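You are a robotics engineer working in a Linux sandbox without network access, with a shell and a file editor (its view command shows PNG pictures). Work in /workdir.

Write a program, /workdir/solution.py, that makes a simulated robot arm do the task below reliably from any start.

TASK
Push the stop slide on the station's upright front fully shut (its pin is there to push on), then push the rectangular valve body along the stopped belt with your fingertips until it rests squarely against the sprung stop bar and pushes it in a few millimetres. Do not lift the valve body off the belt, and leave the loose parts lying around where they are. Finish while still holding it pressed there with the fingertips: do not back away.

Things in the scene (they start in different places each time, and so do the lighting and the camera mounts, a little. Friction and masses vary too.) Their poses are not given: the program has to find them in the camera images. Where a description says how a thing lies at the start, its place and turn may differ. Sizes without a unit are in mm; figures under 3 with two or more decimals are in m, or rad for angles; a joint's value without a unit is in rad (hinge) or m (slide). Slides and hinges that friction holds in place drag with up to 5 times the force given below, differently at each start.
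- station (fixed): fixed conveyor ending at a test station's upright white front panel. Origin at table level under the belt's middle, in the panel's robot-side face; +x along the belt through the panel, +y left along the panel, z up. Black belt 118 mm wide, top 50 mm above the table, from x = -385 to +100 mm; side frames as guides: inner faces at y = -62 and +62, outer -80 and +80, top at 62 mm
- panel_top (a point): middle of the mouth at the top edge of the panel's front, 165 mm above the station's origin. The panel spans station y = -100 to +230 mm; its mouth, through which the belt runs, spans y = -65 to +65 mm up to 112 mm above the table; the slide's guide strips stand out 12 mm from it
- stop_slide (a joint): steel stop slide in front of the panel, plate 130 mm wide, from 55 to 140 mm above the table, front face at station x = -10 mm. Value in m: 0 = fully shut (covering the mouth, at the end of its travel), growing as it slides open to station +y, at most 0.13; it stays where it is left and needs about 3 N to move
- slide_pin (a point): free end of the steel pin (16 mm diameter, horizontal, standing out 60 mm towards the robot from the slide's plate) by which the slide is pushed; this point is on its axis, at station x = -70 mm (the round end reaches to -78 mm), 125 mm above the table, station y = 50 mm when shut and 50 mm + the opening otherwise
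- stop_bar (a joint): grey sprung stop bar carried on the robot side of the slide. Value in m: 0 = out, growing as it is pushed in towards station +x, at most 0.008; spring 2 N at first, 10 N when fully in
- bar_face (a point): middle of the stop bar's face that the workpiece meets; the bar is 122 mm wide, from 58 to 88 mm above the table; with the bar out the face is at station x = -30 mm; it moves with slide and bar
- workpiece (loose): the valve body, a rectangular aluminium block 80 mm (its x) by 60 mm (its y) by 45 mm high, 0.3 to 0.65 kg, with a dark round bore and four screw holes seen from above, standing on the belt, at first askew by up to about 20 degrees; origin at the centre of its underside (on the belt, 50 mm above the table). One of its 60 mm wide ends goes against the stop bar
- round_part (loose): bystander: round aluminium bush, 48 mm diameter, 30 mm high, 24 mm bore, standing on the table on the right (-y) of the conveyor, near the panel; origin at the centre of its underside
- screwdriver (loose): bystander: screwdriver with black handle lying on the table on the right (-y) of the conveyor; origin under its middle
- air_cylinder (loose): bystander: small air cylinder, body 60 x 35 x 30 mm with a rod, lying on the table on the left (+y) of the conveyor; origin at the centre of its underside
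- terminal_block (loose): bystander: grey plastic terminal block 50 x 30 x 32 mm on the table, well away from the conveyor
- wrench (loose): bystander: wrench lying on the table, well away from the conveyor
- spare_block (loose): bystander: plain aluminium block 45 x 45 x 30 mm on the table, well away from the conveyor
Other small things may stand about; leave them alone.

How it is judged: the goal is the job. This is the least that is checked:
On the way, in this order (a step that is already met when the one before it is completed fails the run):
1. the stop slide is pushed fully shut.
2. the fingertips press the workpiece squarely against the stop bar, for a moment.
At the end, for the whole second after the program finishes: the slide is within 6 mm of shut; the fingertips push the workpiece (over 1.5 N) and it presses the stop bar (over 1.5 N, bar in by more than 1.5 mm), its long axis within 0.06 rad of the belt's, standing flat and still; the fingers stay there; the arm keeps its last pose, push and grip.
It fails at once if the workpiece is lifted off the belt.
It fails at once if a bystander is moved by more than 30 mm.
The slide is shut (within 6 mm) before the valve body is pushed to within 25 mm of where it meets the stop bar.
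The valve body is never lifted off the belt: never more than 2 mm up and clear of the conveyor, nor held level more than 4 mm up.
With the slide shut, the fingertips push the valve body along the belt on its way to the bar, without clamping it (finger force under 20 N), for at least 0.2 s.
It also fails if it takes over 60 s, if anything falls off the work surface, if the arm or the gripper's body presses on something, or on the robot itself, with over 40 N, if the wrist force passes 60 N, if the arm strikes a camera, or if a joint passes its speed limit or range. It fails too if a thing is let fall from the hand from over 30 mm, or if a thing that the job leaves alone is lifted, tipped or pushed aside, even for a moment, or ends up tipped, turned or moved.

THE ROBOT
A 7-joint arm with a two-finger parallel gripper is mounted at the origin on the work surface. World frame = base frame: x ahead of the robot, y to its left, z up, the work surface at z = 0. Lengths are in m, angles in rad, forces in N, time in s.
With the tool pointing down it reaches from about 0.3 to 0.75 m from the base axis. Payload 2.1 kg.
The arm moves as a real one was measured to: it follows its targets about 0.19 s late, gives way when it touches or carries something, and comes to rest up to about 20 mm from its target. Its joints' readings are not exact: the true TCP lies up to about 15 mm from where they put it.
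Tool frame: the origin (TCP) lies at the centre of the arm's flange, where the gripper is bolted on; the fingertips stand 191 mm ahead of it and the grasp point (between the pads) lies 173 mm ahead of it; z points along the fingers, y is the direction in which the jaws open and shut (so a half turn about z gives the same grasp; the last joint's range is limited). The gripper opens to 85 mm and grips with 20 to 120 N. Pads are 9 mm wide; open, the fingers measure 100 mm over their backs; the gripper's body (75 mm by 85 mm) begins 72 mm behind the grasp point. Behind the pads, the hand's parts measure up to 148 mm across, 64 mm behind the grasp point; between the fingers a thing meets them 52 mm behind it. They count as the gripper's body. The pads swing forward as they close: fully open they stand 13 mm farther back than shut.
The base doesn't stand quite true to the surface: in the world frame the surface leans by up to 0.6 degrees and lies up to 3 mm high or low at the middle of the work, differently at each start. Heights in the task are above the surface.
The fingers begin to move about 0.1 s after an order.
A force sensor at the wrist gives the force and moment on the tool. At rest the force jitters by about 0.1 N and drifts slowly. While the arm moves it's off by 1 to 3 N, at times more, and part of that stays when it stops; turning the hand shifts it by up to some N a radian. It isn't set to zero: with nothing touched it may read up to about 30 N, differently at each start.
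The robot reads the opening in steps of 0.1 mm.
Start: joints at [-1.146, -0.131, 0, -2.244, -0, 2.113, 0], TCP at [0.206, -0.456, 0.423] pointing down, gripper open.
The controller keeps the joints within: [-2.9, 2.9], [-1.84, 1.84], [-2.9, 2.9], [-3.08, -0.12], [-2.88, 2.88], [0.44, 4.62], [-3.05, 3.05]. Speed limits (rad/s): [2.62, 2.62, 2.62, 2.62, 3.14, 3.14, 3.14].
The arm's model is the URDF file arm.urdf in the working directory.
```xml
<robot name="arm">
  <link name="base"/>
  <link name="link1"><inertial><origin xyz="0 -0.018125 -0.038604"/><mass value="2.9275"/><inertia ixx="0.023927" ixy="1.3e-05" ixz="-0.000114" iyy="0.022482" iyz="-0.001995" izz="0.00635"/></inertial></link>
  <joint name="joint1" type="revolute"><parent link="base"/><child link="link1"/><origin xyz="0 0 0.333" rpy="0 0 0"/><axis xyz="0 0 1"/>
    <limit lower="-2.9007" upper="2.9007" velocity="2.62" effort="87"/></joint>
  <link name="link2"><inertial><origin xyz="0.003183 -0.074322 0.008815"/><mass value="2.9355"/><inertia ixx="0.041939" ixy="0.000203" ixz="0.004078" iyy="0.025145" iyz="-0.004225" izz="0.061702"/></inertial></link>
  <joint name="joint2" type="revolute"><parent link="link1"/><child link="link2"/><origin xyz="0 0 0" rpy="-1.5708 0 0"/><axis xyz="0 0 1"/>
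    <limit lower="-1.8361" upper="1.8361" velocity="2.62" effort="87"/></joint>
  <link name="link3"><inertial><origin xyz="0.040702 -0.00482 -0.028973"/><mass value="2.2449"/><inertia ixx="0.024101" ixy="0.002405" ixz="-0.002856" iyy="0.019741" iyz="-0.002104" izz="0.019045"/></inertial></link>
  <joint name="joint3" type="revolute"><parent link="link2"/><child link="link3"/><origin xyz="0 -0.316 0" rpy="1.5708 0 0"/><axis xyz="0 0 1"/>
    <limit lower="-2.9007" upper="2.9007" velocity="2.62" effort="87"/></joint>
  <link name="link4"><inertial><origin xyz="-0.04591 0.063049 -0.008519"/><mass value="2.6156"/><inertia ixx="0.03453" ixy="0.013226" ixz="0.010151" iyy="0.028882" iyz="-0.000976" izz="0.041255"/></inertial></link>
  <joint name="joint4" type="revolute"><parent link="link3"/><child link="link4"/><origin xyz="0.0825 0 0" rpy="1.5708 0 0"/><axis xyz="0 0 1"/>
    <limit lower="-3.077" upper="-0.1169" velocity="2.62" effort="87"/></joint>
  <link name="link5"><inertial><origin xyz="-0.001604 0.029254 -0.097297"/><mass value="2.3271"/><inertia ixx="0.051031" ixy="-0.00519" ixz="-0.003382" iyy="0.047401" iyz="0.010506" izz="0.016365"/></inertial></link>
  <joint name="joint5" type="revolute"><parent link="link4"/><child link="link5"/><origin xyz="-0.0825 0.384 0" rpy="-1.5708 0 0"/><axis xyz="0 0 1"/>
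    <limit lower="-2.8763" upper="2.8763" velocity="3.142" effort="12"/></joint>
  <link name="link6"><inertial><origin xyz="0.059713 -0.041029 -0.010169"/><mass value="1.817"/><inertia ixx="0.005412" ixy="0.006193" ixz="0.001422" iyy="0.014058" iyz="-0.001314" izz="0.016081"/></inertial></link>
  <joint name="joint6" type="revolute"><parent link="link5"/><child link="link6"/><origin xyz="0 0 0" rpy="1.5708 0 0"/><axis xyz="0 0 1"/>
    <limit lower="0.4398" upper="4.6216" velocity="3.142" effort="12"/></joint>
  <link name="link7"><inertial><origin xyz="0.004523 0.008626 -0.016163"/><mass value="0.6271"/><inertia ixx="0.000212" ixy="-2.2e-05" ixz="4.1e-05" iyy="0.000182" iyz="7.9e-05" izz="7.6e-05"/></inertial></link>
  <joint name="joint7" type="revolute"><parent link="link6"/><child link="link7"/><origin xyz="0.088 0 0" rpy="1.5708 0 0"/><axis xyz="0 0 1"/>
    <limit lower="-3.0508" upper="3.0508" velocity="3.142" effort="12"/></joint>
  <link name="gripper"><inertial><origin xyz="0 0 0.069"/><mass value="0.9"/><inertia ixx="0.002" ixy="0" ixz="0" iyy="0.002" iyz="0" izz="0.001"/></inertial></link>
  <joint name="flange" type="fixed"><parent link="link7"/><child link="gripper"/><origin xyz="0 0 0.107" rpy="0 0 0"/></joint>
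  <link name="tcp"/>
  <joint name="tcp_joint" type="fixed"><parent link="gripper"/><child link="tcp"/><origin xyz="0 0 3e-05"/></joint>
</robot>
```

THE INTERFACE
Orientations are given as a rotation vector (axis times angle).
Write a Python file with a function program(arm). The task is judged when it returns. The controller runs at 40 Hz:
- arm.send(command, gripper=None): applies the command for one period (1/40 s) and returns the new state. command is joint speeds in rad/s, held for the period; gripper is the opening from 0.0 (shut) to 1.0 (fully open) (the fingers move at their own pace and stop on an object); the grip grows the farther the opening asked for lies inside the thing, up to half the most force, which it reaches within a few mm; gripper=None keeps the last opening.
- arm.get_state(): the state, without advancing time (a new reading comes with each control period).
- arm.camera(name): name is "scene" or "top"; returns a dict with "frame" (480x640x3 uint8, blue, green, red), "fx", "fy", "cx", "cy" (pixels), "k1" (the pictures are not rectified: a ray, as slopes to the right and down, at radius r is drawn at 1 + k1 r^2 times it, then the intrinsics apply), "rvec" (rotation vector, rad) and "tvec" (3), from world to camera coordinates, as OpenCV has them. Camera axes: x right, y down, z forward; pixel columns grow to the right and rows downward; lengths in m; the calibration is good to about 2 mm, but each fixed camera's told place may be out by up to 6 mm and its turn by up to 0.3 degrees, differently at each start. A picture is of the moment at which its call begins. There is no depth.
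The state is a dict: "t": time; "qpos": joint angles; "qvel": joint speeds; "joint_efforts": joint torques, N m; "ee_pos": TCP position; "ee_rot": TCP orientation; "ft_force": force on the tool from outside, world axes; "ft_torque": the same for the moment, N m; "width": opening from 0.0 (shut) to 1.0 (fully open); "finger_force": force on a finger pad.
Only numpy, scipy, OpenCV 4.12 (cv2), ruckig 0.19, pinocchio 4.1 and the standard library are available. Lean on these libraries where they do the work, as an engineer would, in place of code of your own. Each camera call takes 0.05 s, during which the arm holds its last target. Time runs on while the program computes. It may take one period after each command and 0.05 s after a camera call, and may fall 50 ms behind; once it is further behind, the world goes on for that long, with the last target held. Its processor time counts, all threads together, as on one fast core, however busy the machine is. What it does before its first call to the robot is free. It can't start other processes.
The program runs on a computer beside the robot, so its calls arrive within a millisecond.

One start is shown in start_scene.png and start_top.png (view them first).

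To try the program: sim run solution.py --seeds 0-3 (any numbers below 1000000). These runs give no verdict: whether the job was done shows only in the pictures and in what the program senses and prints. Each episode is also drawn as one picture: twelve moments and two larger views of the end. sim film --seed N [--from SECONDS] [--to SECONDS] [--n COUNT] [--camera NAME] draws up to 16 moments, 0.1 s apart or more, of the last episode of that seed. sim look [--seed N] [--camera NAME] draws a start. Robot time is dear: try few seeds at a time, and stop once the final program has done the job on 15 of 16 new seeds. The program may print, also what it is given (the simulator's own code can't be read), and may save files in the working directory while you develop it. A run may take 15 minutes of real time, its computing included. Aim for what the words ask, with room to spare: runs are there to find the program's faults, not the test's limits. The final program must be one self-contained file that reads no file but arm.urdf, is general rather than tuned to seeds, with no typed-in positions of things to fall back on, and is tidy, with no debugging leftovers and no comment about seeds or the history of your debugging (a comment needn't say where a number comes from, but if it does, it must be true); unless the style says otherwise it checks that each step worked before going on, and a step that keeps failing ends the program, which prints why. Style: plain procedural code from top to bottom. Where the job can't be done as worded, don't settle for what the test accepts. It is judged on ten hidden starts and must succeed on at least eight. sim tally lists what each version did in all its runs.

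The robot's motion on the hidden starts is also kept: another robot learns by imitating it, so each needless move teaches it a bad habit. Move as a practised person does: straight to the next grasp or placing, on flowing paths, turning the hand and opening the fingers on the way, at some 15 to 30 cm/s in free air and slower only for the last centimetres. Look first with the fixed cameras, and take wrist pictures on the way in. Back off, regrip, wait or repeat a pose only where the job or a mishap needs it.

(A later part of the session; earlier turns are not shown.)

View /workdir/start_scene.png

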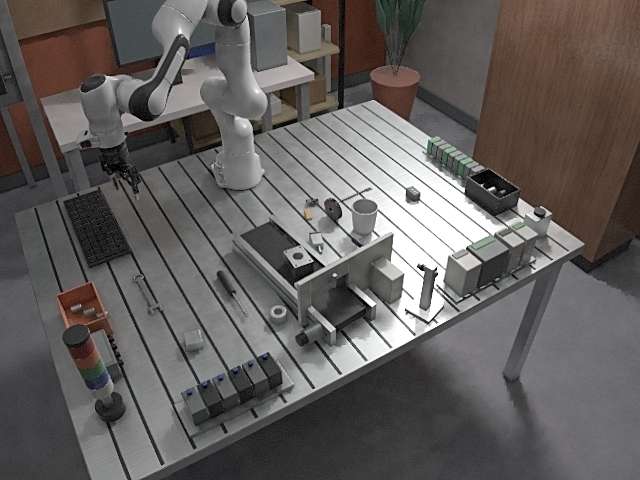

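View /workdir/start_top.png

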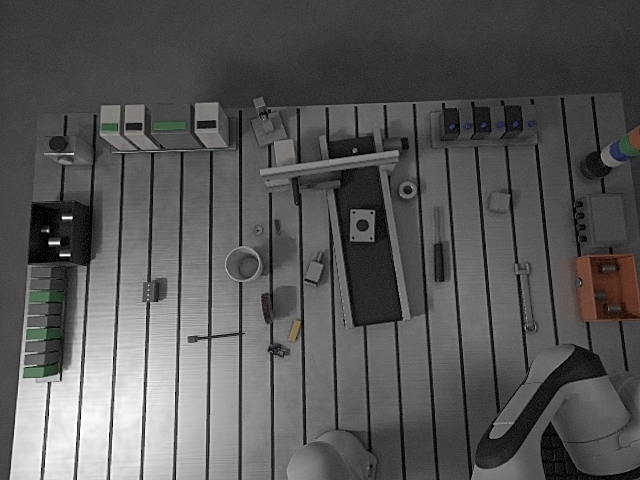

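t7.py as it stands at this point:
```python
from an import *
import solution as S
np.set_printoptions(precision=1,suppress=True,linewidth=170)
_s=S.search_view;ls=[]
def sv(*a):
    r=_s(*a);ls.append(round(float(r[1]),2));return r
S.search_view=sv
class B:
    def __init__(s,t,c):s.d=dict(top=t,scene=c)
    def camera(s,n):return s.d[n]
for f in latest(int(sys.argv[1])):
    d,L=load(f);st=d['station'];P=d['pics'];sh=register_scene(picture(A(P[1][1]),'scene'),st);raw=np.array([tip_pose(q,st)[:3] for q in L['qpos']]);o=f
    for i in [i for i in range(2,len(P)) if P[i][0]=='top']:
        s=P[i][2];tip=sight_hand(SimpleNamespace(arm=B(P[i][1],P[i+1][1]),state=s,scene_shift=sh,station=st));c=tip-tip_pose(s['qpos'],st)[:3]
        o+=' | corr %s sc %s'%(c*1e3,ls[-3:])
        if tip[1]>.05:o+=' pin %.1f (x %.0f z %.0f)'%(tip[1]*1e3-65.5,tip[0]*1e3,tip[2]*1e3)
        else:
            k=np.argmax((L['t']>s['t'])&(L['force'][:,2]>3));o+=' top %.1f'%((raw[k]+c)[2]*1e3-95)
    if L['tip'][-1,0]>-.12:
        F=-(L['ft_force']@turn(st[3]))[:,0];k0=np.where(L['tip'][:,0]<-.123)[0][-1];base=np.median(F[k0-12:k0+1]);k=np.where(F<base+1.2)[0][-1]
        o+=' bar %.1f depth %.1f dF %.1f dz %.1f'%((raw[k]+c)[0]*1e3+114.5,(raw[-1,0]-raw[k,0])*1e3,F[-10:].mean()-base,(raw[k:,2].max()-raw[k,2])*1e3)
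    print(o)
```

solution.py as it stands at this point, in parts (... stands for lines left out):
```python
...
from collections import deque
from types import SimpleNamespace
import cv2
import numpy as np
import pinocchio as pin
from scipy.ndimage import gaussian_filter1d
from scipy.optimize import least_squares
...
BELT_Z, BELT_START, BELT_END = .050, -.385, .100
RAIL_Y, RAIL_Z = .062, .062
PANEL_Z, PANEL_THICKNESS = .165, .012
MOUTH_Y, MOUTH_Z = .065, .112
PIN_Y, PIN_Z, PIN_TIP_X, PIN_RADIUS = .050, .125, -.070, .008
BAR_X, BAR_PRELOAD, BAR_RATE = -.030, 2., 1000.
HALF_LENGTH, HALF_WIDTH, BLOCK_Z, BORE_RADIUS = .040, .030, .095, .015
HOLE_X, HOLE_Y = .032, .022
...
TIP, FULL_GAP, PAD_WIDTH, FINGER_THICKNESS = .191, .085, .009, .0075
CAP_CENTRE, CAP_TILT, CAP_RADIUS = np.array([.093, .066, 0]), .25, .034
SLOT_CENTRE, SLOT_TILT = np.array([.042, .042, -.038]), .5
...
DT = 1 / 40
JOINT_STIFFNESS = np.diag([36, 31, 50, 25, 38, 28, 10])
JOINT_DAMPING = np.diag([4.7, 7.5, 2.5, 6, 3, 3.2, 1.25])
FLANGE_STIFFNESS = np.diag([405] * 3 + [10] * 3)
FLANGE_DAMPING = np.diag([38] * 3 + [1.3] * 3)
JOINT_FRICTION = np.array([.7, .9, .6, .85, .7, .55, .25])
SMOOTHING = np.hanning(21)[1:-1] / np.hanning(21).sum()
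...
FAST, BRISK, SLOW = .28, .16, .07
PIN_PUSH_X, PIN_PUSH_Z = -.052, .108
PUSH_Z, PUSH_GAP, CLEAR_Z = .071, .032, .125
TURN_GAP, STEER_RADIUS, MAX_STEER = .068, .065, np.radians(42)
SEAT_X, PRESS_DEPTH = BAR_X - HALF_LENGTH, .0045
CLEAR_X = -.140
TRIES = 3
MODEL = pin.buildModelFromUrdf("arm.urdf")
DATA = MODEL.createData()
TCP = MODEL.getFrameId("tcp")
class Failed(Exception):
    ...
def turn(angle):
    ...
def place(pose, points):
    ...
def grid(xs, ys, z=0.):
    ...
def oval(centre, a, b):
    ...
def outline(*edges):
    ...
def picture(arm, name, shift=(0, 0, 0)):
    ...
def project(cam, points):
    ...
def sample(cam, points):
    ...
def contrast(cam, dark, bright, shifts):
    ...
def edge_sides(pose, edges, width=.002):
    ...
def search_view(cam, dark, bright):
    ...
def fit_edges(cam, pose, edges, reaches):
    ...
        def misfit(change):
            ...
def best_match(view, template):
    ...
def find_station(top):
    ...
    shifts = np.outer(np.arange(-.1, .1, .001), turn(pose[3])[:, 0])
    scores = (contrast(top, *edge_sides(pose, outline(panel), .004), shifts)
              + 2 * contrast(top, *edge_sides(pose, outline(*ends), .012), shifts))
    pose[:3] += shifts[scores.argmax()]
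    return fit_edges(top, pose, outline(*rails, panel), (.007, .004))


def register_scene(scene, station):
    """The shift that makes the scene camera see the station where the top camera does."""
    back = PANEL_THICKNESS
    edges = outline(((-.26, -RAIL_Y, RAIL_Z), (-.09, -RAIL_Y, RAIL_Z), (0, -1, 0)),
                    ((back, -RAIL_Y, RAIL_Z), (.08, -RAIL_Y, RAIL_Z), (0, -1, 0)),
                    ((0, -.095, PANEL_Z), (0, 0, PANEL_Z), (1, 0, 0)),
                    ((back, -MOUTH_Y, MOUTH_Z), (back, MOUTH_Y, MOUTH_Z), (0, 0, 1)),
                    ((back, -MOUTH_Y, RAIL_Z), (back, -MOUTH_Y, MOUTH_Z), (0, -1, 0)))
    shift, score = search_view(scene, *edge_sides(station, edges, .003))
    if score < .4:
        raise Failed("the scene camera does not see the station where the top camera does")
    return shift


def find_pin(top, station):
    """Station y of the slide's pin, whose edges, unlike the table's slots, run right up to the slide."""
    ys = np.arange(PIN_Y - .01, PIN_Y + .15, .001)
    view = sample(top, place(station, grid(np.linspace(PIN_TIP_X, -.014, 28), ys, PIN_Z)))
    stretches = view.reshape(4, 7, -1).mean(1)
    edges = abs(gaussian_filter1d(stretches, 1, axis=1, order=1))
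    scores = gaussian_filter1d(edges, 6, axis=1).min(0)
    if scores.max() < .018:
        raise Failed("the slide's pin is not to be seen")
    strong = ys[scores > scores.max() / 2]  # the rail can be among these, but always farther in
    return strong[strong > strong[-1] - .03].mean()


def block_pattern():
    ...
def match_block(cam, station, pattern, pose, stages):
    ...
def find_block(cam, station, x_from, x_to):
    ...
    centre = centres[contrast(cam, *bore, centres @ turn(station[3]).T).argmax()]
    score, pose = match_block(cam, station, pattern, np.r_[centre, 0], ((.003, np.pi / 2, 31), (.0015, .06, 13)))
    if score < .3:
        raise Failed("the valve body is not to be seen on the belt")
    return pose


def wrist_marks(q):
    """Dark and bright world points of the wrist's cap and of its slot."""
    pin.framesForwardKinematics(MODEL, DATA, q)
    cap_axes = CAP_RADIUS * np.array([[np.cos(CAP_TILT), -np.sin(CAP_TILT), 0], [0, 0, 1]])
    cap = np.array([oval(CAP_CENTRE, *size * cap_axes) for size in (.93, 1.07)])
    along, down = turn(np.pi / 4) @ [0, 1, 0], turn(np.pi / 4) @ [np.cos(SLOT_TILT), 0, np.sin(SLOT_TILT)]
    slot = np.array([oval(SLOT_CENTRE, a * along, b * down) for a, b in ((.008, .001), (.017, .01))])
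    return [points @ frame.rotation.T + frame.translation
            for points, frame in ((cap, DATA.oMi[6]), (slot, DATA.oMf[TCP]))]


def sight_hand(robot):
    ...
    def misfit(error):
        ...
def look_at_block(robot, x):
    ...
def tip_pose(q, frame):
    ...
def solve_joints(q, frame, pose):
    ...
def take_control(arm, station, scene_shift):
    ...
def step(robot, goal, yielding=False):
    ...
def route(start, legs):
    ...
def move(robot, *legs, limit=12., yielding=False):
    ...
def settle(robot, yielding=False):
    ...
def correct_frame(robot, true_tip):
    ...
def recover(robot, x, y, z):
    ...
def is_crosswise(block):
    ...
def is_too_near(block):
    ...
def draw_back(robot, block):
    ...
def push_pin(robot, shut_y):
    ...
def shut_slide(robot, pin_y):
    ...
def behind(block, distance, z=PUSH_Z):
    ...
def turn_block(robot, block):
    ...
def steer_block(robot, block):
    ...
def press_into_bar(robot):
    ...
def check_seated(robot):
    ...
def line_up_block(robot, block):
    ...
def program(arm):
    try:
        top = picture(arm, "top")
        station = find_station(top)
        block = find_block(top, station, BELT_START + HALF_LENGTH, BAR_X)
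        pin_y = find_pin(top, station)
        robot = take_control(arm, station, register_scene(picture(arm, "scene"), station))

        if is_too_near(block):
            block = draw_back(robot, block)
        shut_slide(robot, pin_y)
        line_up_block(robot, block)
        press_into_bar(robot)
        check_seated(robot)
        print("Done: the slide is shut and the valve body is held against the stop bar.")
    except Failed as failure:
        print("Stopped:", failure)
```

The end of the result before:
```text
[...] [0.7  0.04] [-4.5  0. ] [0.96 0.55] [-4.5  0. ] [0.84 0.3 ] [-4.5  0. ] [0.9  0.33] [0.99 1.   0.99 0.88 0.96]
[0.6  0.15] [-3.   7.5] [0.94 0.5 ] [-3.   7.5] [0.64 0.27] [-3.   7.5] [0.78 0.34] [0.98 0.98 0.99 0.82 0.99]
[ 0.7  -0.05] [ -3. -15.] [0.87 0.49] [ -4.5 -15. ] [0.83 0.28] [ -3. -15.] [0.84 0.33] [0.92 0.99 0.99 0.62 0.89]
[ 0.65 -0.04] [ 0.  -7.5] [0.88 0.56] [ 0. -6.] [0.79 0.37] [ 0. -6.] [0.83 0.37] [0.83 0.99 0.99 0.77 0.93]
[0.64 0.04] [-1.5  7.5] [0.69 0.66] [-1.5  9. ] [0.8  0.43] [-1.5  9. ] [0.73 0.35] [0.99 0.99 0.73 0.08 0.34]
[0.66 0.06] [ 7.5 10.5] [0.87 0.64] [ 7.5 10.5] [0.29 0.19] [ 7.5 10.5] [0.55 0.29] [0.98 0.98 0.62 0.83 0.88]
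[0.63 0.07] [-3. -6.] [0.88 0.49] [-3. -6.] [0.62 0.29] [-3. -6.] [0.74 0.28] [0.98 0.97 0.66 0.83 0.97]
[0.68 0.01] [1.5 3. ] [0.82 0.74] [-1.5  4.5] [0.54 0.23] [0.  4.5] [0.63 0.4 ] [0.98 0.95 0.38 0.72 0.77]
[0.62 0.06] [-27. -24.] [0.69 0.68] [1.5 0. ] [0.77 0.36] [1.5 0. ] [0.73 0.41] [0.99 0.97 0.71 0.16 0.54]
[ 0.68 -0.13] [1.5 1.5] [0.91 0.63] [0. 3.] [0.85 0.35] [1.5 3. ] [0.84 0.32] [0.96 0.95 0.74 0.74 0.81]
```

```bash
cd /workdir; python3 - <<'E'
s=open('solution.py').read()
a=s.index('def register_scene');b=s.index('def find_pin')
reg=s[a:b];s=s[:a]+s[b:]
reg=reg.replace("(scene, station):","(scene, station, block):").replace("see the station where the top camera does.\"\"\"","see station and valve body where the top camera does.\"\"\"")
reg=reg.replace("    shift, score = search_view(scene, *edge_sides(station, edges, .003))\n    if score < .4:","""    dark, bright = (np.vstack([of_station, place(station, place(block, of_block))])
                    for of_station, of_block in zip(edge_sides(station, edges, .003), block_pattern()))
    shift, score = search_view(scene, dark, bright)
    if score < .3:""")
s=s.replace("def wrist_marks",reg+"def wrist_marks")
s=s.replace('''        robot = take_control(arm, station, register_scene(picture(arm, "scene"), station))
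''','''        scene_shift = register_scene(picture(arm, "scene"), station, block)
        robot = take_control(arm, station, scene_shift)
''')
open('solution.py','w').write(s)
E
cat solution.py; cat solution.py rec.py > dev.py; sim run dev.py --seeds 34 & sim run dev.py --seeds 200-202; wait; python3 t7.py 4
```

```text
"""Shut the stop slide, then push the valve body along the belt into the sprung stop bar.

The pose of a thing is (x, y, z, yaw). A hand pose is (x, y, z, yaw, gap) in the station's
frame: the point where the shut fingertips meet, with the tool pointing down and the jaws
across the belt at yaw 0.
"""
from collections import deque
from types import SimpleNamespace

import cv2
import numpy as np
import pinocchio as pin
from scipy.ndimage import gaussian_filter1d
from scipy.optimize import least_squares

# Station and valve body
BELT_Z, BELT_START, BELT_END = .050, -.385, .100
RAIL_Y, RAIL_Z = .062, .062
PANEL_Z, PANEL_THICKNESS = .165, .012
MOUTH_Y, MOUTH_Z = .065, .112
PIN_Y, PIN_Z, PIN_TIP_X, PIN_RADIUS = .050, .125, -.070, .008
BAR_X, BAR_PRELOAD, BAR_RATE = -.030, 2., 1000.
HALF_LENGTH, HALF_WIDTH, BLOCK_Z, BORE_RADIUS = .040, .030, .095, .015
HOLE_X, HOLE_Y = .032, .022

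# Hand, and two dark marks on the wrist: the round cap on link 6 and the slot on link 7
TIP, FULL_GAP, PAD_WIDTH, FINGER_THICKNESS = .191, .085, .009, .0075
CAP_CENTRE, CAP_TILT, CAP_RADIUS = np.array([.093, .066, 0]), .25, .034
SLOT_CENTRE, SLOT_TILT = np.array([.042, .042, -.038]), .5

# The arm's servo: springs and dampers in the joints and at the flange, and joint friction
DT = 1 / 40
JOINT_STIFFNESS = np.diag([36, 31, 50, 25, 38, 28, 10])
JOINT_DAMPING = np.diag([4.7, 7.5, 2.5, 6, 3, 3.2, 1.25])
FLANGE_STIFFNESS = np.diag([405] * 3 + [10] * 3)
FLANGE_DAMPING = np.diag([38] * 3 + [1.3] * 3)
JOINT_FRICTION = np.array([.7, .9, .6, .85, .7, .55, .25])
SMOOTHING = np.hanning(21)[1:-1] / np.hanning(21).sum()

# The job
FAST, BRISK, SLOW = .28, .16, .07
PIN_PUSH_X, PIN_PUSH_Z = -.052, .108
PUSH_Z, PUSH_GAP, CLEAR_Z = .071, .032, .125
TURN_GAP, STEER_RADIUS, MAX_STEER = .068, .065, np.radians(42)
SEAT_X, PRESS_DEPTH = BAR_X - HALF_LENGTH, .0045
CLEAR_X = -.140
TRIES = 3

MODEL = pin.buildModelFromUrdf("arm.urdf")
DATA = MODEL.createData()
TCP = MODEL.getFrameId("tcp")


class Failed(Exception):
    """The job can't go on; the message says why."""


# ---------------------------------------------------------------- geometry

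def turn(angle):
    return pin.rpy.rpyToMatrix(0, 0, float(angle))


def place(pose, points):
    """Points given in the frame `pose`, in that frame's parent."""
    return np.asarray(points) @ turn(pose[3]).T + pose[:3]


def grid(xs, ys, z=0.):
    x, y = np.meshgrid(xs, ys, indexing="ij")
    return np.stack([x, y, np.full_like(x, z)], -1)


def oval(centre, a, b):
    angles = np.linspace(0, 2 * np.pi, 32, endpoint=False)
    return centre + np.outer(np.cos(angles), a) + np.outer(np.sin(angles), b)


def outline(*edges):
    """Points, tangents and normals along straight edges given as (start, end, bright side)."""
    rows = []
    for start, end, bright in edges:
        span = np.subtract(end, start)
        length = np.linalg.norm(span)
        count = max(4, round(length / .004))
        rows += [(point, span / length, bright) for point in np.linspace(start, end, count)]
    return np.array(rows).transpose(1, 0, 2)


# ---------------------------------------------------------------- vision

def picture(arm, name, shift=(0, 0, 0)):
    """A camera's picture in log brightness; `shift` corrects where it sees the world."""
    cam = dict(arm.camera(name))
    cam["grey"] = np.log(cv2.cvtColor(cam["frame"], cv2.COLOR_BGR2GRAY).astype(np.float32) + 20)
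    cam["R"] = cv2.Rodrigues(np.asarray(cam["rvec"], float))[0]
    cam["tvec"] = cam["tvec"] + cam["R"] @ shift
    return cam


def project(cam, points):
    p = points @ cam["R"].T + cam["tvec"]
    slopes = p[..., :2] / p[..., 2:]
    slopes = slopes * (1 + cam["k1"] * (slopes ** 2).sum(-1, keepdims=True))
    return slopes * [cam["fx"], cam["fy"]] + [cam["cx"], cam["cy"]]


def sample(cam, points):
    pixels = project(cam, points).astype(np.float32)
    return cv2.remap(cam["grey"], pixels, None, cv2.INTER_LINEAR, borderMode=cv2.BORDER_REPLICATE)


def contrast(cam, dark, bright, shifts):
    """For each shift, how well (up to 1) the `bright` points outshine their `dark` partners."""
    difference = sample(cam, bright + shifts[:, None]) - sample(cam, dark + shifts[:, None])
    return np.tanh(difference / .3).mean(1)


def edge_sides(pose, edges, width=.002):
    points, _, normals = edges
    return place(pose, points - width * normals), place(pose, points + width * normals)


def search_view(cam, dark, bright):
    """The shift across the camera's view that best lays a pattern on the picture, and its score."""
    shift = np.zeros(3)
    for reach, count in ((.03, 35), (.002, 11)):
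        steps = np.linspace(-reach, reach, count)
        shifts = shift + grid(steps, steps).reshape(-1, 3) @ cam["R"]
        scores = contrast(cam, dark, bright, shifts)
        shift = shifts[scores.argmax()]
    return shift, scores.max()


def fit_edges(cam, pose, edges, reaches):
    """Refine x, y and yaw of `pose` so that the edges lie on the picture's."""
    points, tangents, normals = edges
    for reach in reaches:
        steps = np.arange(-reach, reach, .00025)
        lines = place(pose, points[:, None] + steps[:, None] * normals[:, None])
        slope = gaussian_filter1d(np.exp(sample(cam, lines)), 5, axis=1, order=1, mode="nearest")
        seen = project(cam, lines[np.arange(len(points)), slope.argmax(1)])
        along = project(cam, place(pose, points + .001 * tangents)) - project(cam, place(pose, points))
        across = along[:, ::-1] * [1, -1] / np.linalg.norm(along, axis=1, keepdims=True)

        def misfit(change):
            off = project(cam, place(pose + np.insert(change, 2, 0), points)) - seen
            return np.r_[(off * across).sum(1), 10 * change[:2]]

        change = least_squares(misfit, np.zeros(3), loss="soft_l1", f_scale=.3, x_scale=.002).x
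        pose = pose + np.insert(change, 2, 0)
    return pose


def best_match(view, template):
    _, score, _, (column, row) = cv2.minMaxLoc(
        cv2.matchTemplate(view, template.astype(np.float32), cv2.TM_CCOEFF_NORMED))
    return score, row, column


def find_station(top):
    """The station's pose in the world, from the dark belt, its rails and the panel's top."""
    step = .006
    shape = grid(np.arange(BELT_START - .025, -.06, step), np.arange(-.075, .076, step))
    template = (abs(shape[..., 1]) > RAIL_Y) | (shape[..., 0] < BELT_START)
    table = grid(np.arange(0, .85, step), np.arange(-.5, .5, step), BELT_Z)
    yaws = np.radians(np.arange(-36, 37, 2))
    score, row, column, yaw = max(
        best_match(sample(top, table @ turn(yaw).T), template) + (yaw,) for yaw in yaws)
    if score < .4:
        raise Failed("the belt is not to be seen")
    pose = np.r_[turn(yaw) @ (table[row, column] - shape[0, 0] - [0, 0, BELT_Z]), yaw]

    rails = [((-.37, s * RAIL_Y, RAIL_Z), (-.06, s * RAIL_Y, RAIL_Z), (0, s, 0)) for s in (-1, 1)]
    panel = ((PANEL_THICKNESS, -.05, PANEL_Z), (PANEL_THICKNESS, .05, PANEL_Z), (-1, 0, 0))
    ends = [((x, -.05, .04), (x, .05, .04), (np.sign(x), 0, 0)) for x in (BELT_START, BELT_END)]
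    pose = fit_edges(top, pose, outline(*rails), (.014, .006))
    shifts = np.outer(np.arange(-.1, .1, .001), turn(pose[3])[:, 0])
    scores = (contrast(top, *edge_sides(pose, outline(panel), .004), shifts)
              + 2 * contrast(top, *edge_sides(pose, outline(*ends), .012), shifts))
    pose[:3] += shifts[scores.argmax()]
    return fit_edges(top, pose, outline(*rails, panel), (.007, .004))


def find_pin(top, station):
    """Station y of the slide's pin, whose edges, unlike the table's slots, run right up to the slide."""
    ys = np.arange(PIN_Y - .01, PIN_Y + .15, .001)
    view = sample(top, place(station, grid(np.linspace(PIN_TIP_X, -.014, 28), ys, PIN_Z)))
    stretches = view.reshape(4, 7, -1).mean(1)
    edges = abs(gaussian_filter1d(stretches, 1, axis=1, order=1))
    scores = gaussian_filter1d(edges, 6, axis=1).min(0)
    if scores.max() < .018:
        raise Failed("the slide's pin is not to be seen")
    strong = ys[scores > scores.max() / 2]  # the rail can be among these, but always farther in
    return strong[strong > strong[-1] - .03].mean()


def block_pattern():
    """Dark and bright points on the valve body's top: its bore, screw holes and outline."""
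    flat = np.eye(3)[:2]
    dark, bright = ([oval([0, 0, BLOCK_Z], *radius * flat)] for radius in (BORE_RADIUS - .003, BORE_RADIUS + .003))
    for hole in grid([-HOLE_X, HOLE_X], [-HOLE_Y, HOLE_Y], BLOCK_Z).reshape(-1, 3):
        dark.append(oval(hole, *.001 * flat)[::2])
        bright.append(oval(hole, *.006 * flat)[::2])
    ends = [((s * HALF_LENGTH, -.025, BLOCK_Z), (s * HALF_LENGTH, .025, BLOCK_Z), (-s, 0, 0)) for s in (-1, 1)]
    sides = [((-.035, s * HALF_WIDTH, BLOCK_Z), (.035, s * HALF_WIDTH, BLOCK_Z), (0, -s, 0)) for s in (-1, 1)]
    outside, inside = edge_sides(np.zeros(4), outline(*ends, *sides))
    return np.vstack(dark + [outside]), np.vstack(bright + [inside])


def match_block(cam, station, pattern, pose, stages):
    """The best score and pose for the pattern near `pose`. A stage is (reach, turn, number of turns)."""
    for reach, spread, count in stages:
        steps = np.linspace(-reach, reach, 7)
        shifts = grid(steps, steps).reshape(-1, 3)
        candidates = []
        for yaw in pose[3] + np.linspace(-spread, spread, count):
            dark, bright = (place(station, place(np.r_[pose[:3], yaw], points)) for points in pattern)
            scores = contrast(cam, dark, bright, shifts @ turn(station[3]).T)
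            candidates.append((scores.max(), np.r_[pose[:3] + shifts[scores.argmax()], yaw]))
        score, pose = max(candidates, key=lambda candidate: candidate[0])
    return score, pose


def find_block(cam, station, x_from, x_to):
    """The valve body's pose in the station's frame, its centre being within this stretch of belt."""
    pattern = block_pattern()
    centres = grid(np.arange(x_from, x_to, .002), np.arange(-.034, .035, .002)).reshape(-1, 3)
    bore = (place(station, points[:32]) for points in pattern)
    centre = centres[contrast(cam, *bore, centres @ turn(station[3]).T).argmax()]
    score, pose = match_block(cam, station, pattern, np.r_[centre, 0], ((.003, np.pi / 2, 31), (.0015, .06, 13)))
    if score < .3:
        raise Failed("the valve body is not to be seen on the belt")
    return pose


def register_scene(scene, station, block):
    """The shift that makes the scene camera see station and valve body where the top camera does."""
    back = PANEL_THICKNESS
    edges = outline(((-.26, -RAIL_Y, RAIL_Z), (-.09, -RAIL_Y, RAIL_Z), (0, -1, 0)),
                    ((back, -RAIL_Y, RAIL_Z), (.08, -RAIL_Y, RAIL_Z), (0, -1, 0)),
                    ((0, -.095, PANEL_Z), (0, 0, PANEL_Z), (1, 0, 0)),
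                    ((back, -MOUTH_Y, MOUTH_Z), (back, MOUTH_Y, MOUTH_Z), (0, 0, 1)),
                    ((back, -MOUTH_Y, RAIL_Z), (back, -MOUTH_Y, MOUTH_Z), (0, -1, 0)))
    dark, bright = (np.vstack([of_station, place(station, place(block, of_block))])
                    for of_station, of_block in zip(edge_sides(station, edges, .003), block_pattern()))
    shift, score = search_view(scene, dark, bright)
    if score < .3:
        raise Failed("the scene camera does not see the station where the top camera does")
    return shift


def wrist_marks(q):
    """Dark and bright world points of the wrist's cap and of its slot."""
    pin.framesForwardKinematics(MODEL, DATA, q)
    cap_axes = CAP_RADIUS * np.array([[np.cos(CAP_TILT), -np.sin(CAP_TILT), 0], [0, 0, 1]])
    cap = np.array([oval(CAP_CENTRE, *size * cap_axes) for size in (.93, 1.07)])
    along, down = turn(np.pi / 4) @ [0, 1, 0], turn(np.pi / 4) @ [np.cos(SLOT_TILT), 0, np.sin(SLOT_TILT)]
    slot = np.array([oval(SLOT_CENTRE, a * along, b * down) for a, b in ((.008, .001), (.017, .01))])
    return [points @ frame.rotation.T + frame.translation
            for points, frame in ((cap, DATA.oMi[6]), (slot, DATA.oMf[TCP]))]


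def sight_hand(robot):
    """Where the fingertips truly are in the station's frame, from the wrist's marks.

    The joint readings and the station's place are each allowed a small error.
    """
    q = robot.state["qpos"]
    cams = picture(robot.arm, "top"), picture(robot.arm, "scene", robot.scene_shift)
    seen = []
    for cam, mark in zip(cams, wrist_marks(q)):
        shift, score = search_view(cam, *mark)
        if score < .5:
            raise Failed("the wrist is not to be seen where the joints put it")
        seen.append(project(cam, mark[0].mean(0) + shift))

    def misfit(error):
        pixels = [project(cam, mark[0].mean(0) + error[7:]) - pixel
                  for cam, mark, pixel in zip(cams, wrist_marks(q + error[:7]), seen)]
        return np.r_[pixels[0] / 1.2, pixels[1] / .6, error / .004]

    error = least_squares(misfit, np.zeros(10), x_scale=.004, max_nfev=3).x
    return tip_pose(q + error[:7], robot.station - np.r_[error[7:], 0])[:3]


def look_at_block(robot, x):
    """The valve body's pose near station `x`, from the scene camera: the arm hides it from above."""
    scene = picture(robot.arm, "scene", robot.scene_shift)
    return find_block(scene, robot.station, x - .035, x + .035)


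# ---------------------------------------------------------------- motion

def tip_pose(q, frame):
    pin.framesForwardKinematics(MODEL, DATA, q)
    flange = DATA.oMf[TCP]
    axes = turn(frame[3]).T @ flange.rotation
    tip = (flange.translation - frame[:3]) @ turn(frame[3]) + TIP * axes[:, 2]
    return np.r_[tip, np.arctan2(axes[1, 0], axes[0, 0])]


def solve_joints(q, frame, pose):
    """Joint angles near `q` for a hand pose; the upper arm does not roll."""
    rotation = turn(frame[3] + pose[3]) @ np.diag([1., -1, -1])
    position = place(frame, pose[:3]) + [0, 0, TIP]
    q, used = q.copy(), [0, 1, 3, 4, 5, 6]
    for _ in range(3):
        jacobian = pin.computeFrameJacobian(MODEL, DATA, q, TCP, pin.LOCAL_WORLD_ALIGNED)
        flange = pin.updateFramePlacement(MODEL, DATA, TCP)
        error = np.r_[position - flange.translation, pin.log3(rotation @ flange.rotation.T)]
        q[used] += np.linalg.solve(jacobian[:, used], error)
    return q


def take_control(arm, station, scene_shift):
    """All that is kept from one control period to the next.

    `station` is where the cameras see the station, `frame` where the arm's readings put it.
    """
    state = arm.get_state()
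    tip = tip_pose(state["qpos"], station)
    goal = np.r_[tip, FULL_GAP]
    return SimpleNamespace(
        arm=arm, station=station, frame=station.copy(), scene_shift=scene_shift, state=state,
        tip=tip, goal=goal, goals=deque([goal] * len(SMOOTHING), len(SMOOTHING)),
        wanted=deque([solve_joints(state["qpos"], station, goal)] * 4, 4),
        target=state["qpos"].copy(), trim=np.zeros(7), friction=np.zeros(7),
< truncated lines 329-344 >
...Set the servo's target ahead by as much as its springs need to drive the arm along.
    jacobian = pin.computeFrameJacobian(MODEL, DATA, wanted[-1], TCP, pin.LOCAL_WORLD_ALIGNED)
    stiffness = JOINT_STIFFNESS + jacobian.T @ FLANGE_STIFFNESS @ jacobian
    damping = JOINT_DAMPING + jacobian.T @ FLANGE_DAMPING @ jacobian
    robot.friction += .3 * (JOINT_FRICTION * np.tanh(speed / .02) - robot.friction)
    torque = pin.crba(MODEL, DATA, wanted[-1]) @ acceleration + damping @ speed + robot.friction
    command = (wanted[-1] + robot.trim + np.linalg.solve(stiffness, torque) - robot.target) / DT
    command /= max(1, abs(command).max() / 1.8)
    robot.target += command * DT

    robot.state = robot.arm.send(command, float(np.clip(pose[4] / FULL_GAP, 0, 1)))
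    robot.tip = tip_pose(robot.state["qpos"], robot.frame)
    robot.forces.append(robot.state["ft_force"])
    robot.force = (np.mean(robot.forces, 0) - robot.zero) @ turn(robot.frame[3])


def route(start, legs):
    """One goal per control period along straight legs, given as (hand pose, speed)."""
    poses = np.array([start] + [pose for pose, _ in legs])
    lengths = np.linalg.norm(np.diff(poses, axis=0) * [1, 1, 1, .08, .5], axis=1)
    times = np.r_[0, np.cumsum(lengths / [speed for _, speed in legs])]
    ticks = np.linspace(0, times[-1], int(times[-1] / DT) + 2)[1:]
    return np.array([np.interp(ticks, times, column) for column in poses.T]).T


def move(robot, *legs, limit=12., yielding=False):
    """Follow the legs, their corners rounded. False if the hand met more than `limit` newtons."""
    for goal in route(robot.goal, legs):
        step(robot, goal, yielding)
        if np.linalg.norm(robot.force) > limit:
            return False
    return True


def settle(robot, yielding=False):
    for _ in SMOOTHING:
        step(robot, robot.goal, yielding)


def correct_frame(robot, true_tip):
    """Shift the arm's idea of the station so that its fingertips read `true_tip`."""
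    change = np.r_[true_tip - robot.tip[:3], 0, 0]
    robot.frame[:3] -= turn(robot.frame[3]) @ change[:3]
    robot.goals.extend([goal + change for goal in robot.goals])
    robot.goal = robot.goal + change
    robot.tip = robot.tip + change[:4]


def recover(robot, x, y, z):
    """After a mishap: stop pressing, rise straight up, go to (x, y, z) and sight the hand anew."""
    here = np.r_[robot.tip, robot.goal[4]]
    above = np.r_[here[:2], z, here[3:]]
    move(robot, (here, FAST), (above, BRISK), limit=np.inf, yielding=True)
    if not move(robot, ((x, y, z, 0, here[4]), BRISK), limit=30):
        raise Failed("the hand is caught on something")
    settle(robot)
    correct_frame(robot, sight_hand(robot))


# ---------------------------------------------------------------- the job

def is_crosswise(block):
    return abs(np.sin(block[3])) > np.sin(MAX_STEER)


def is_too_near(block):
    """Whether the valve body is in the slide's way, or too near the bar to be straightened."""
    steering = 0 if is_crosswise(block) else .015 + .045 * abs(block[3])
    return SEAT_X - block[0] < max(.028, steering)


def draw_back(robot, block):
    """Slide the valve body away from the panel, with the fingertips pressed on its top."""
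    for _ in range(TRIES):
        x, y = block[0] - .005, block[1]
        if not move(robot, ((x - .04, y - .03, .18, 0, 0), FAST),
                    ((x, y, CLEAR_Z + .02, 0, 0), FAST), ((x, y, CLEAR_Z, 0, 0), BRISK)):
            raise Failed("the hand bumped into something on its way to the valve body")
        settle(robot)
        correct_frame(robot, sight_hand(robot))
        free = robot.force[2]
        move(robot, ((x, y, BLOCK_Z + .006, 0, 0), SLOW))
        while robot.force[2] - free < 4 and robot.tip[2] > BLOCK_Z - .012:
            step(robot, robot.goal - [0, 0, .025 * DT, 0, 0], yielding=True)
        end_x = x + CLEAR_X - block[0]
        move(robot, ((end_x, y, robot.goal[2], 0, 0), SLOW), limit=30, yielding=True)
        settle(robot, yielding=True)
        move(robot, ((end_x, y, CLEAR_Z + .01, 0, 0), BRISK), limit=30, yielding=True)
        move(robot, ((end_x, y + .09, .18, 0, 0), FAST), limit=30)
        block = look_at_block(robot, CLEAR_X)
        if not is_too_near(block):
            return block
    raise Failed("the valve body could not be drawn out of the slide's way")


def push_pin(robot, shut_y):
    """Push the pin along until it stops. True if the hand ends up leaning on it."""
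    trail = deque(maxlen=8)
    while robot.force[1] < 25 and robot.tip[1] > shut_y - .025:
        if np.hypot(robot.force[0], robot.force[2]) > 12:
            return False
        speed = np.interp(robot.tip[1] - shut_y, [.025, .045], [.04, .10])
        step(robot, robot.goal - [0, speed * DT, 0, 0, 0], yielding=True)
        trail.append(robot.tip[1])
        stalled = len(trail) == trail.maxlen and trail[0] - trail[-1] < .001
        if stalled and robot.tip[1] < shut_y + .025 and robot.force[1] > 3:
            break
    return robot.force[1] > 3


def shut_slide(robot, pin_y):
    """Come down beside the pin with the fingers shut, push it home and back off its end."""
    shut_y = PIN_Y + PIN_RADIUS + FINGER_THICKNESS
    y = pin_y + .036
    lead_in = [((PIN_PUSH_X - .04, y - .03, .195, 0, 0), FAST)]
    for _ in range(TRIES):
        arrived = move(robot, *lead_in, ((PIN_PUSH_X, y, .165, 0, 0), FAST),
                       ((PIN_PUSH_X, y, PIN_PUSH_Z, 0, 0), BRISK),
                       ((PIN_PUSH_X, y - .02, PIN_PUSH_Z, 0, 0), .05))
        if arrived and push_pin(robot, shut_y):
            correct_frame(robot, sight_hand(robot))
            if -.012 < robot.tip[1] - shut_y < .006:
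                move(robot, ((robot.goal[0], shut_y + .006, robot.goal[2], 0, 0), FAST),
                     ((PIN_TIP_X - .025, shut_y + .008, CLEAR_Z + .005, 0, 0), BRISK),
                     limit=40, yielding=True)
                return
        lead_in = []
        recover(robot, PIN_PUSH_X - .01, y, .185)
    raise Failed("the slide would not shut")


def behind(block, distance, z=PUSH_Z):
    """The hand pose for pushing, `distance` short of touching the valve body's rear end."""
    x, y, _ = place(block, [-HALF_LENGTH - PAD_WIDTH / 2 - distance, 0, 0])
    return x, y, z, block[3], PUSH_GAP


def turn_block(robot, block):
    """Turn a crosswise valve body lengthwise between loosely spread fingers, and end behind it.

    It is turned clockwise and well back from the panel, so that the fingers keep clear of the pin.
    """
    x, y = block[:2]
    yaw = block[3] % np.pi
    yaw -= np.clip(yaw - np.pi / 2, 0, .3)
    z = PUSH_Z - .007  # spread fingers are shorter
    slack = np.arccos(2 * HALF_WIDTH / np.hypot(TURN_GAP, PAD_WIDTH)) - np.arctan2(PAD_WIDTH, TURN_GAP)
    end_x = min(x, CLEAR_X)
    rear_x = end_x - HALF_LENGTH - .028
    return move(robot, ((x, y, CLEAR_Z + .015, yaw, FULL_GAP), BRISK),
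                ((x, y, BLOCK_Z + .005, yaw, FULL_GAP), .12),
                ((x, y, z, yaw, FULL_GAP), SLOW),
                ((x, y, z, yaw - .1, TURN_GAP), SLOW),
                ((end_x, 0, z, yaw - .8, TURN_GAP), .09),
                ((end_x, 0, z, -slack + .05, TURN_GAP), .09),
                ((end_x, 0, z, -slack, TURN_GAP), .02),
                ((end_x - .01, 0, z, 0, FULL_GAP), .10),
                ((rear_x + .008, 0, z, 0, FULL_GAP), .12),
                ((rear_x, 0, PUSH_Z, 0, PUSH_GAP), .08))


def steer_block(robot, block):
    """Set both fingertips on the valve body's rear end and push it on an arc into line with the belt."""
    legs = []
    if robot.goal[2] > BLOCK_Z:
        legs += [(behind(block, .018, CLEAR_Z), .2), (behind(block, .018), .12)]
    legs.append((behind(block, -.003), .05))
    length = np.clip(SEAT_X - block[0] - .015, 0, STEER_RADIUS * abs(block[3]))
    pose = np.r_[place(block, [.003, 0, 0]), block[3]]
    for _ in range(6):
        pose[:3] = place(pose, turn(-block[3] / 12) @ [length / 6, 0, 0])
        pose[3] -= block[3] / 6
        legs.append((behind(pose, 0), .08))
    return move(robot, *legs)


def press_into_bar(robot):
    """Push straight on until the bar's spring, over and above the belt's drag, shows the wanted depth."""
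    touch_x = BAR_X - 2 * HALF_LENGTH - PAD_WIDTH / 2
    drags = deque([-robot.force[0]], 30)
    while robot.tip[0] < touch_x + .016 and np.linalg.norm(robot.force) < 25:
        push, at_bar = -robot.force[0], robot.tip[0] > touch_x - .007
        if not at_bar:
            drags.append(push)
        short = np.median(drags) + BAR_PRELOAD + BAR_RATE * PRESS_DEPTH - push
        if at_bar and short < .7:
            settle(robot, yielding=True)
            return
        speed = np.interp(robot.goal[0] - touch_x, [-.035, -.010], [.10, .03])
        if at_bar:
            speed = min(speed, .004 * short + .002)
        step(robot, robot.goal + [speed * DT, 0, 0, 0, 0], yielding=at_bar)
    raise Failed("the valve body did not meet the stop bar where it should")


def check_seated(robot):
    """The valve body's rear half, which shows over the panel, must lie square and up at the bar."""
    scene = picture(robot.arm, "scene", robot.scene_shift)
    guess = np.array([SEAT_X + PRESS_DEPTH, robot.tip[1], 0, 0])
    dark, bright = block_pattern()
    rear = dark[:, 0] < -.005
    score, block = match_block(scene, robot.station, (dark[rear], bright[rear]), guess,
                               ((.009, .3, 7), (.003, .1, 11), (.001, .03, 7)))
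    if score < .2 or abs(block[3]) > .06 or abs(block[0] - guess[0]) > .008:
        raise Failed("the valve body does not seem to sit squarely against the bar")


def line_up_block(robot, block):
    """Leave the valve body moving along the belt, lengthwise, with the fingertips behind it."""
    for _ in range(TRIES + 1):
        if not is_crosswise(block):
            if steer_block(robot, block):
                return
        elif turn_block(robot, block):
            block = look_at_block(robot, min(block[0], CLEAR_X))
            continue
        recover(robot, block[0] - .07, 0, CLEAR_Z + .015)
        block = look_at_block(robot, block[0])
    raise Failed("the valve body could not be lined up with the belt")


def program(arm):
    try:
        top = picture(arm, "top")
        station = find_station(top)
        block = find_block(top, station, BELT_START + HALF_LENGTH, BAR_X)
        pin_y = find_pin(top, station)
        scene_shift = register_scene(picture(arm, "scene"), station, block)
        robot = take_control(arm, station, scene_shift)

        if is_too_near(block):
            block = draw_back(robot, block)
        shut_slide(robot, pin_y)
        line_up_block(robot, block)
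        press_into_bar(robot)
        check_seated(robot)
        print("Done: the slide is shut and the valve body is held against the stop bar.")
    except Failed as failure:
        print("Stopped:", failure)
seed 200: ran (14.61 s, 0.13 s of it while the program computed)
  peaks (forces smoothed over 0.04 s; joint_speed as a share of its limit): {'wrist_N': 14.7, 'joint_speed': 0.31}
  printed:
    0.00-0.00 find_station [ 0.646   0.0225  0.     -0.1273]
    0.00-0.00 find_block [-0.1475  0.0005  0.     -0.0847]
    0.00-0.00 find_pin 0.1545000000000001
    0.00-0.00 register_scene [ 0.0047  0.0033 -0.0027]
    5.46 corr [-5.3009 -6.7659 -5.2078]
    0.00-6.01 shut_slide None
    6.01-7.68 steer_block True
    7.68-10.23 press_into_bar None
    seated 0.78 [-0.0688 -0.      0.      0.02  ]
    10.23-10.23 check_seated None
    Done: the slide is shut and the valve body is held against the stop bar.
    data/r_646_22.pkl end tip [-0.1103 -0.0007  0.0707 -0.0022] F [-7.2 -0.9  1.1]
    AUDIT
    10.78-10.78 find_block [-0.0705 -0.0015  0.     -0.01  ]
seed 201: ran (14.47 s, 0.19 s of it while the program computed)
  peaks (forces smoothed over 0.04 s; joint_speed as a share of its limit): {'wrist_N': 17.75, 'joint_speed': 0.3}
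  printed:
    0.00-0.00 find_station [ 0.7135 -0.0016  0.      0.0349]
    0.00-0.00 find_block [-0.1405  0.      0.      0.03  ]
    0.00-0.00 find_pin 0.11550000000000007
    0.00-0.00 register_scene [ 0.0023  0.0007 -0.002 ]
    5.32 corr [-2.786   0.9016 -3.9224]
    0.00-5.92 shut_slide None
    5.92-7.52 steer_block True
    7.52-10.09 press_into_bar None
    seated 0.78 [-0.0658 -0.0013  0.     -0.02  ]
    10.09-10.09 check_seated None
    Done: the slide is shut and the valve body is held against the stop bar.
    data/r_713_-1.pkl end tip [-0.1101 -0.0013  0.0708  0.0014] F [-6.5 -0.8  1.4]
    AUDIT
    10.64-10.64 find_block [-0.0705 -0.001   0.      0.    ]
seed 34: ran (18.06 s, 0.13 s of it while the program computed)
  peaks (forces smoothed over 0.04 s; joint_speed as a share of its limit): {'wrist_N': 11.28, 'joint_speed': 0.58}
  printed:
    0.00-0.00 find_station [0.6231 0.0565 0.     0.0621]
    0.00-0.00 find_block [-0.1225  0.0045  0.     -1.5508]
    0.00-0.00 find_pin 0.1380000000000001
    0.00-0.00 register_scene [ 0.0005  0.0008 -0.    ]
    5.18 corr [-5.918  -5.0949 -3.5461]
    0.00-5.71 shut_slide None
    5.71-10.61 turn_block True
    10.61-10.61 find_block [-0.151  0.001  0.     0.02 ]
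    10.61-11.01 steer_block True
    11.01-13.68 press_into_bar None
    seated 0.68 [-0.0658  0.0063  0.      0.02  ]
    13.68-13.68 check_seated None
    Done: the slide is shut and the valve body is held against the stop bar.
    data/r_623_56.pkl end tip [-0.111   0.0027  0.0705 -0.0033] F [-7.4 -1.5  3.2]
    AUDIT
    14.23-14.23 find_block [-0.07   0.005  0.    -0.02 ]
seed 34 drawn, picture: /workdir/pics/film_21_34.png
1 run
seed 202: ran (19.77 s, 0.15 s of it while the program computed)
  peaks (forces smoothed over 0.04 s; joint_speed as a share of its limit): {'wrist_N': 17.4, 'joint_speed': 0.46}
  printed:
    0.00-0.00 find_station [ 0.6971 -0.1293  0.      0.0757]
    0.00-0.00 find_block [-0.2385  0.0015  0.      1.5808]
    0.00-0.00 find_pin 0.1680000000000001
    0.00-0.00 register_scene [ 0.0016 -0.0056 -0.005 ]
    5.47 corr [-1.6011 -0.4523 -4.5444]
    0.00-6.10 shut_slide None
    6.10-11.32 turn_block True
    11.32-11.32 find_block [-0.2455  0.0035  0.      0.    ]
    11.32-11.78 steer_block True
    11.78-15.40 press_into_bar None
    seated 0.86 [-0.0678  0.0035  0.     -0.01  ]
    15.40-15.40 check_seated None
    Done: the slide is shut and the valve body is held against the stop bar.
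    data/r_697_-129.pkl end tip [-0.1122  0.0022  0.0712  0.0041] F [-7.2 -0.4  2. ]
    AUDIT
    15.95-15.95 find_block [-0.0705  0.0045  0.      0.    ]
seed 200 drawn, picture: /workdir/pics/film_24_200.png
seed 201 drawn, picture: /workdir/pics/film_24_201.png
seed 202 drawn, picture: /workdir/pics/film_24_202.png
3 run
Traceback (most recent call last):
  File "/workdir/t7.py", line 12, in <module>
    d,L=load(f);st=d['station'];P=d['pics'];sh=register_scene(picture(A(P[1][1]),'scene'),st);raw=np.array([tip_pose(q,st)[:3] for q in L['qpos']]);o=f
                                               ~~~~~~~~~~~~~~^^^^^^^^^^^^^^^^^^^^^^^^^^^^^^^^
TypeError: register_scene() missing 1 required positional argument: 'block'
```

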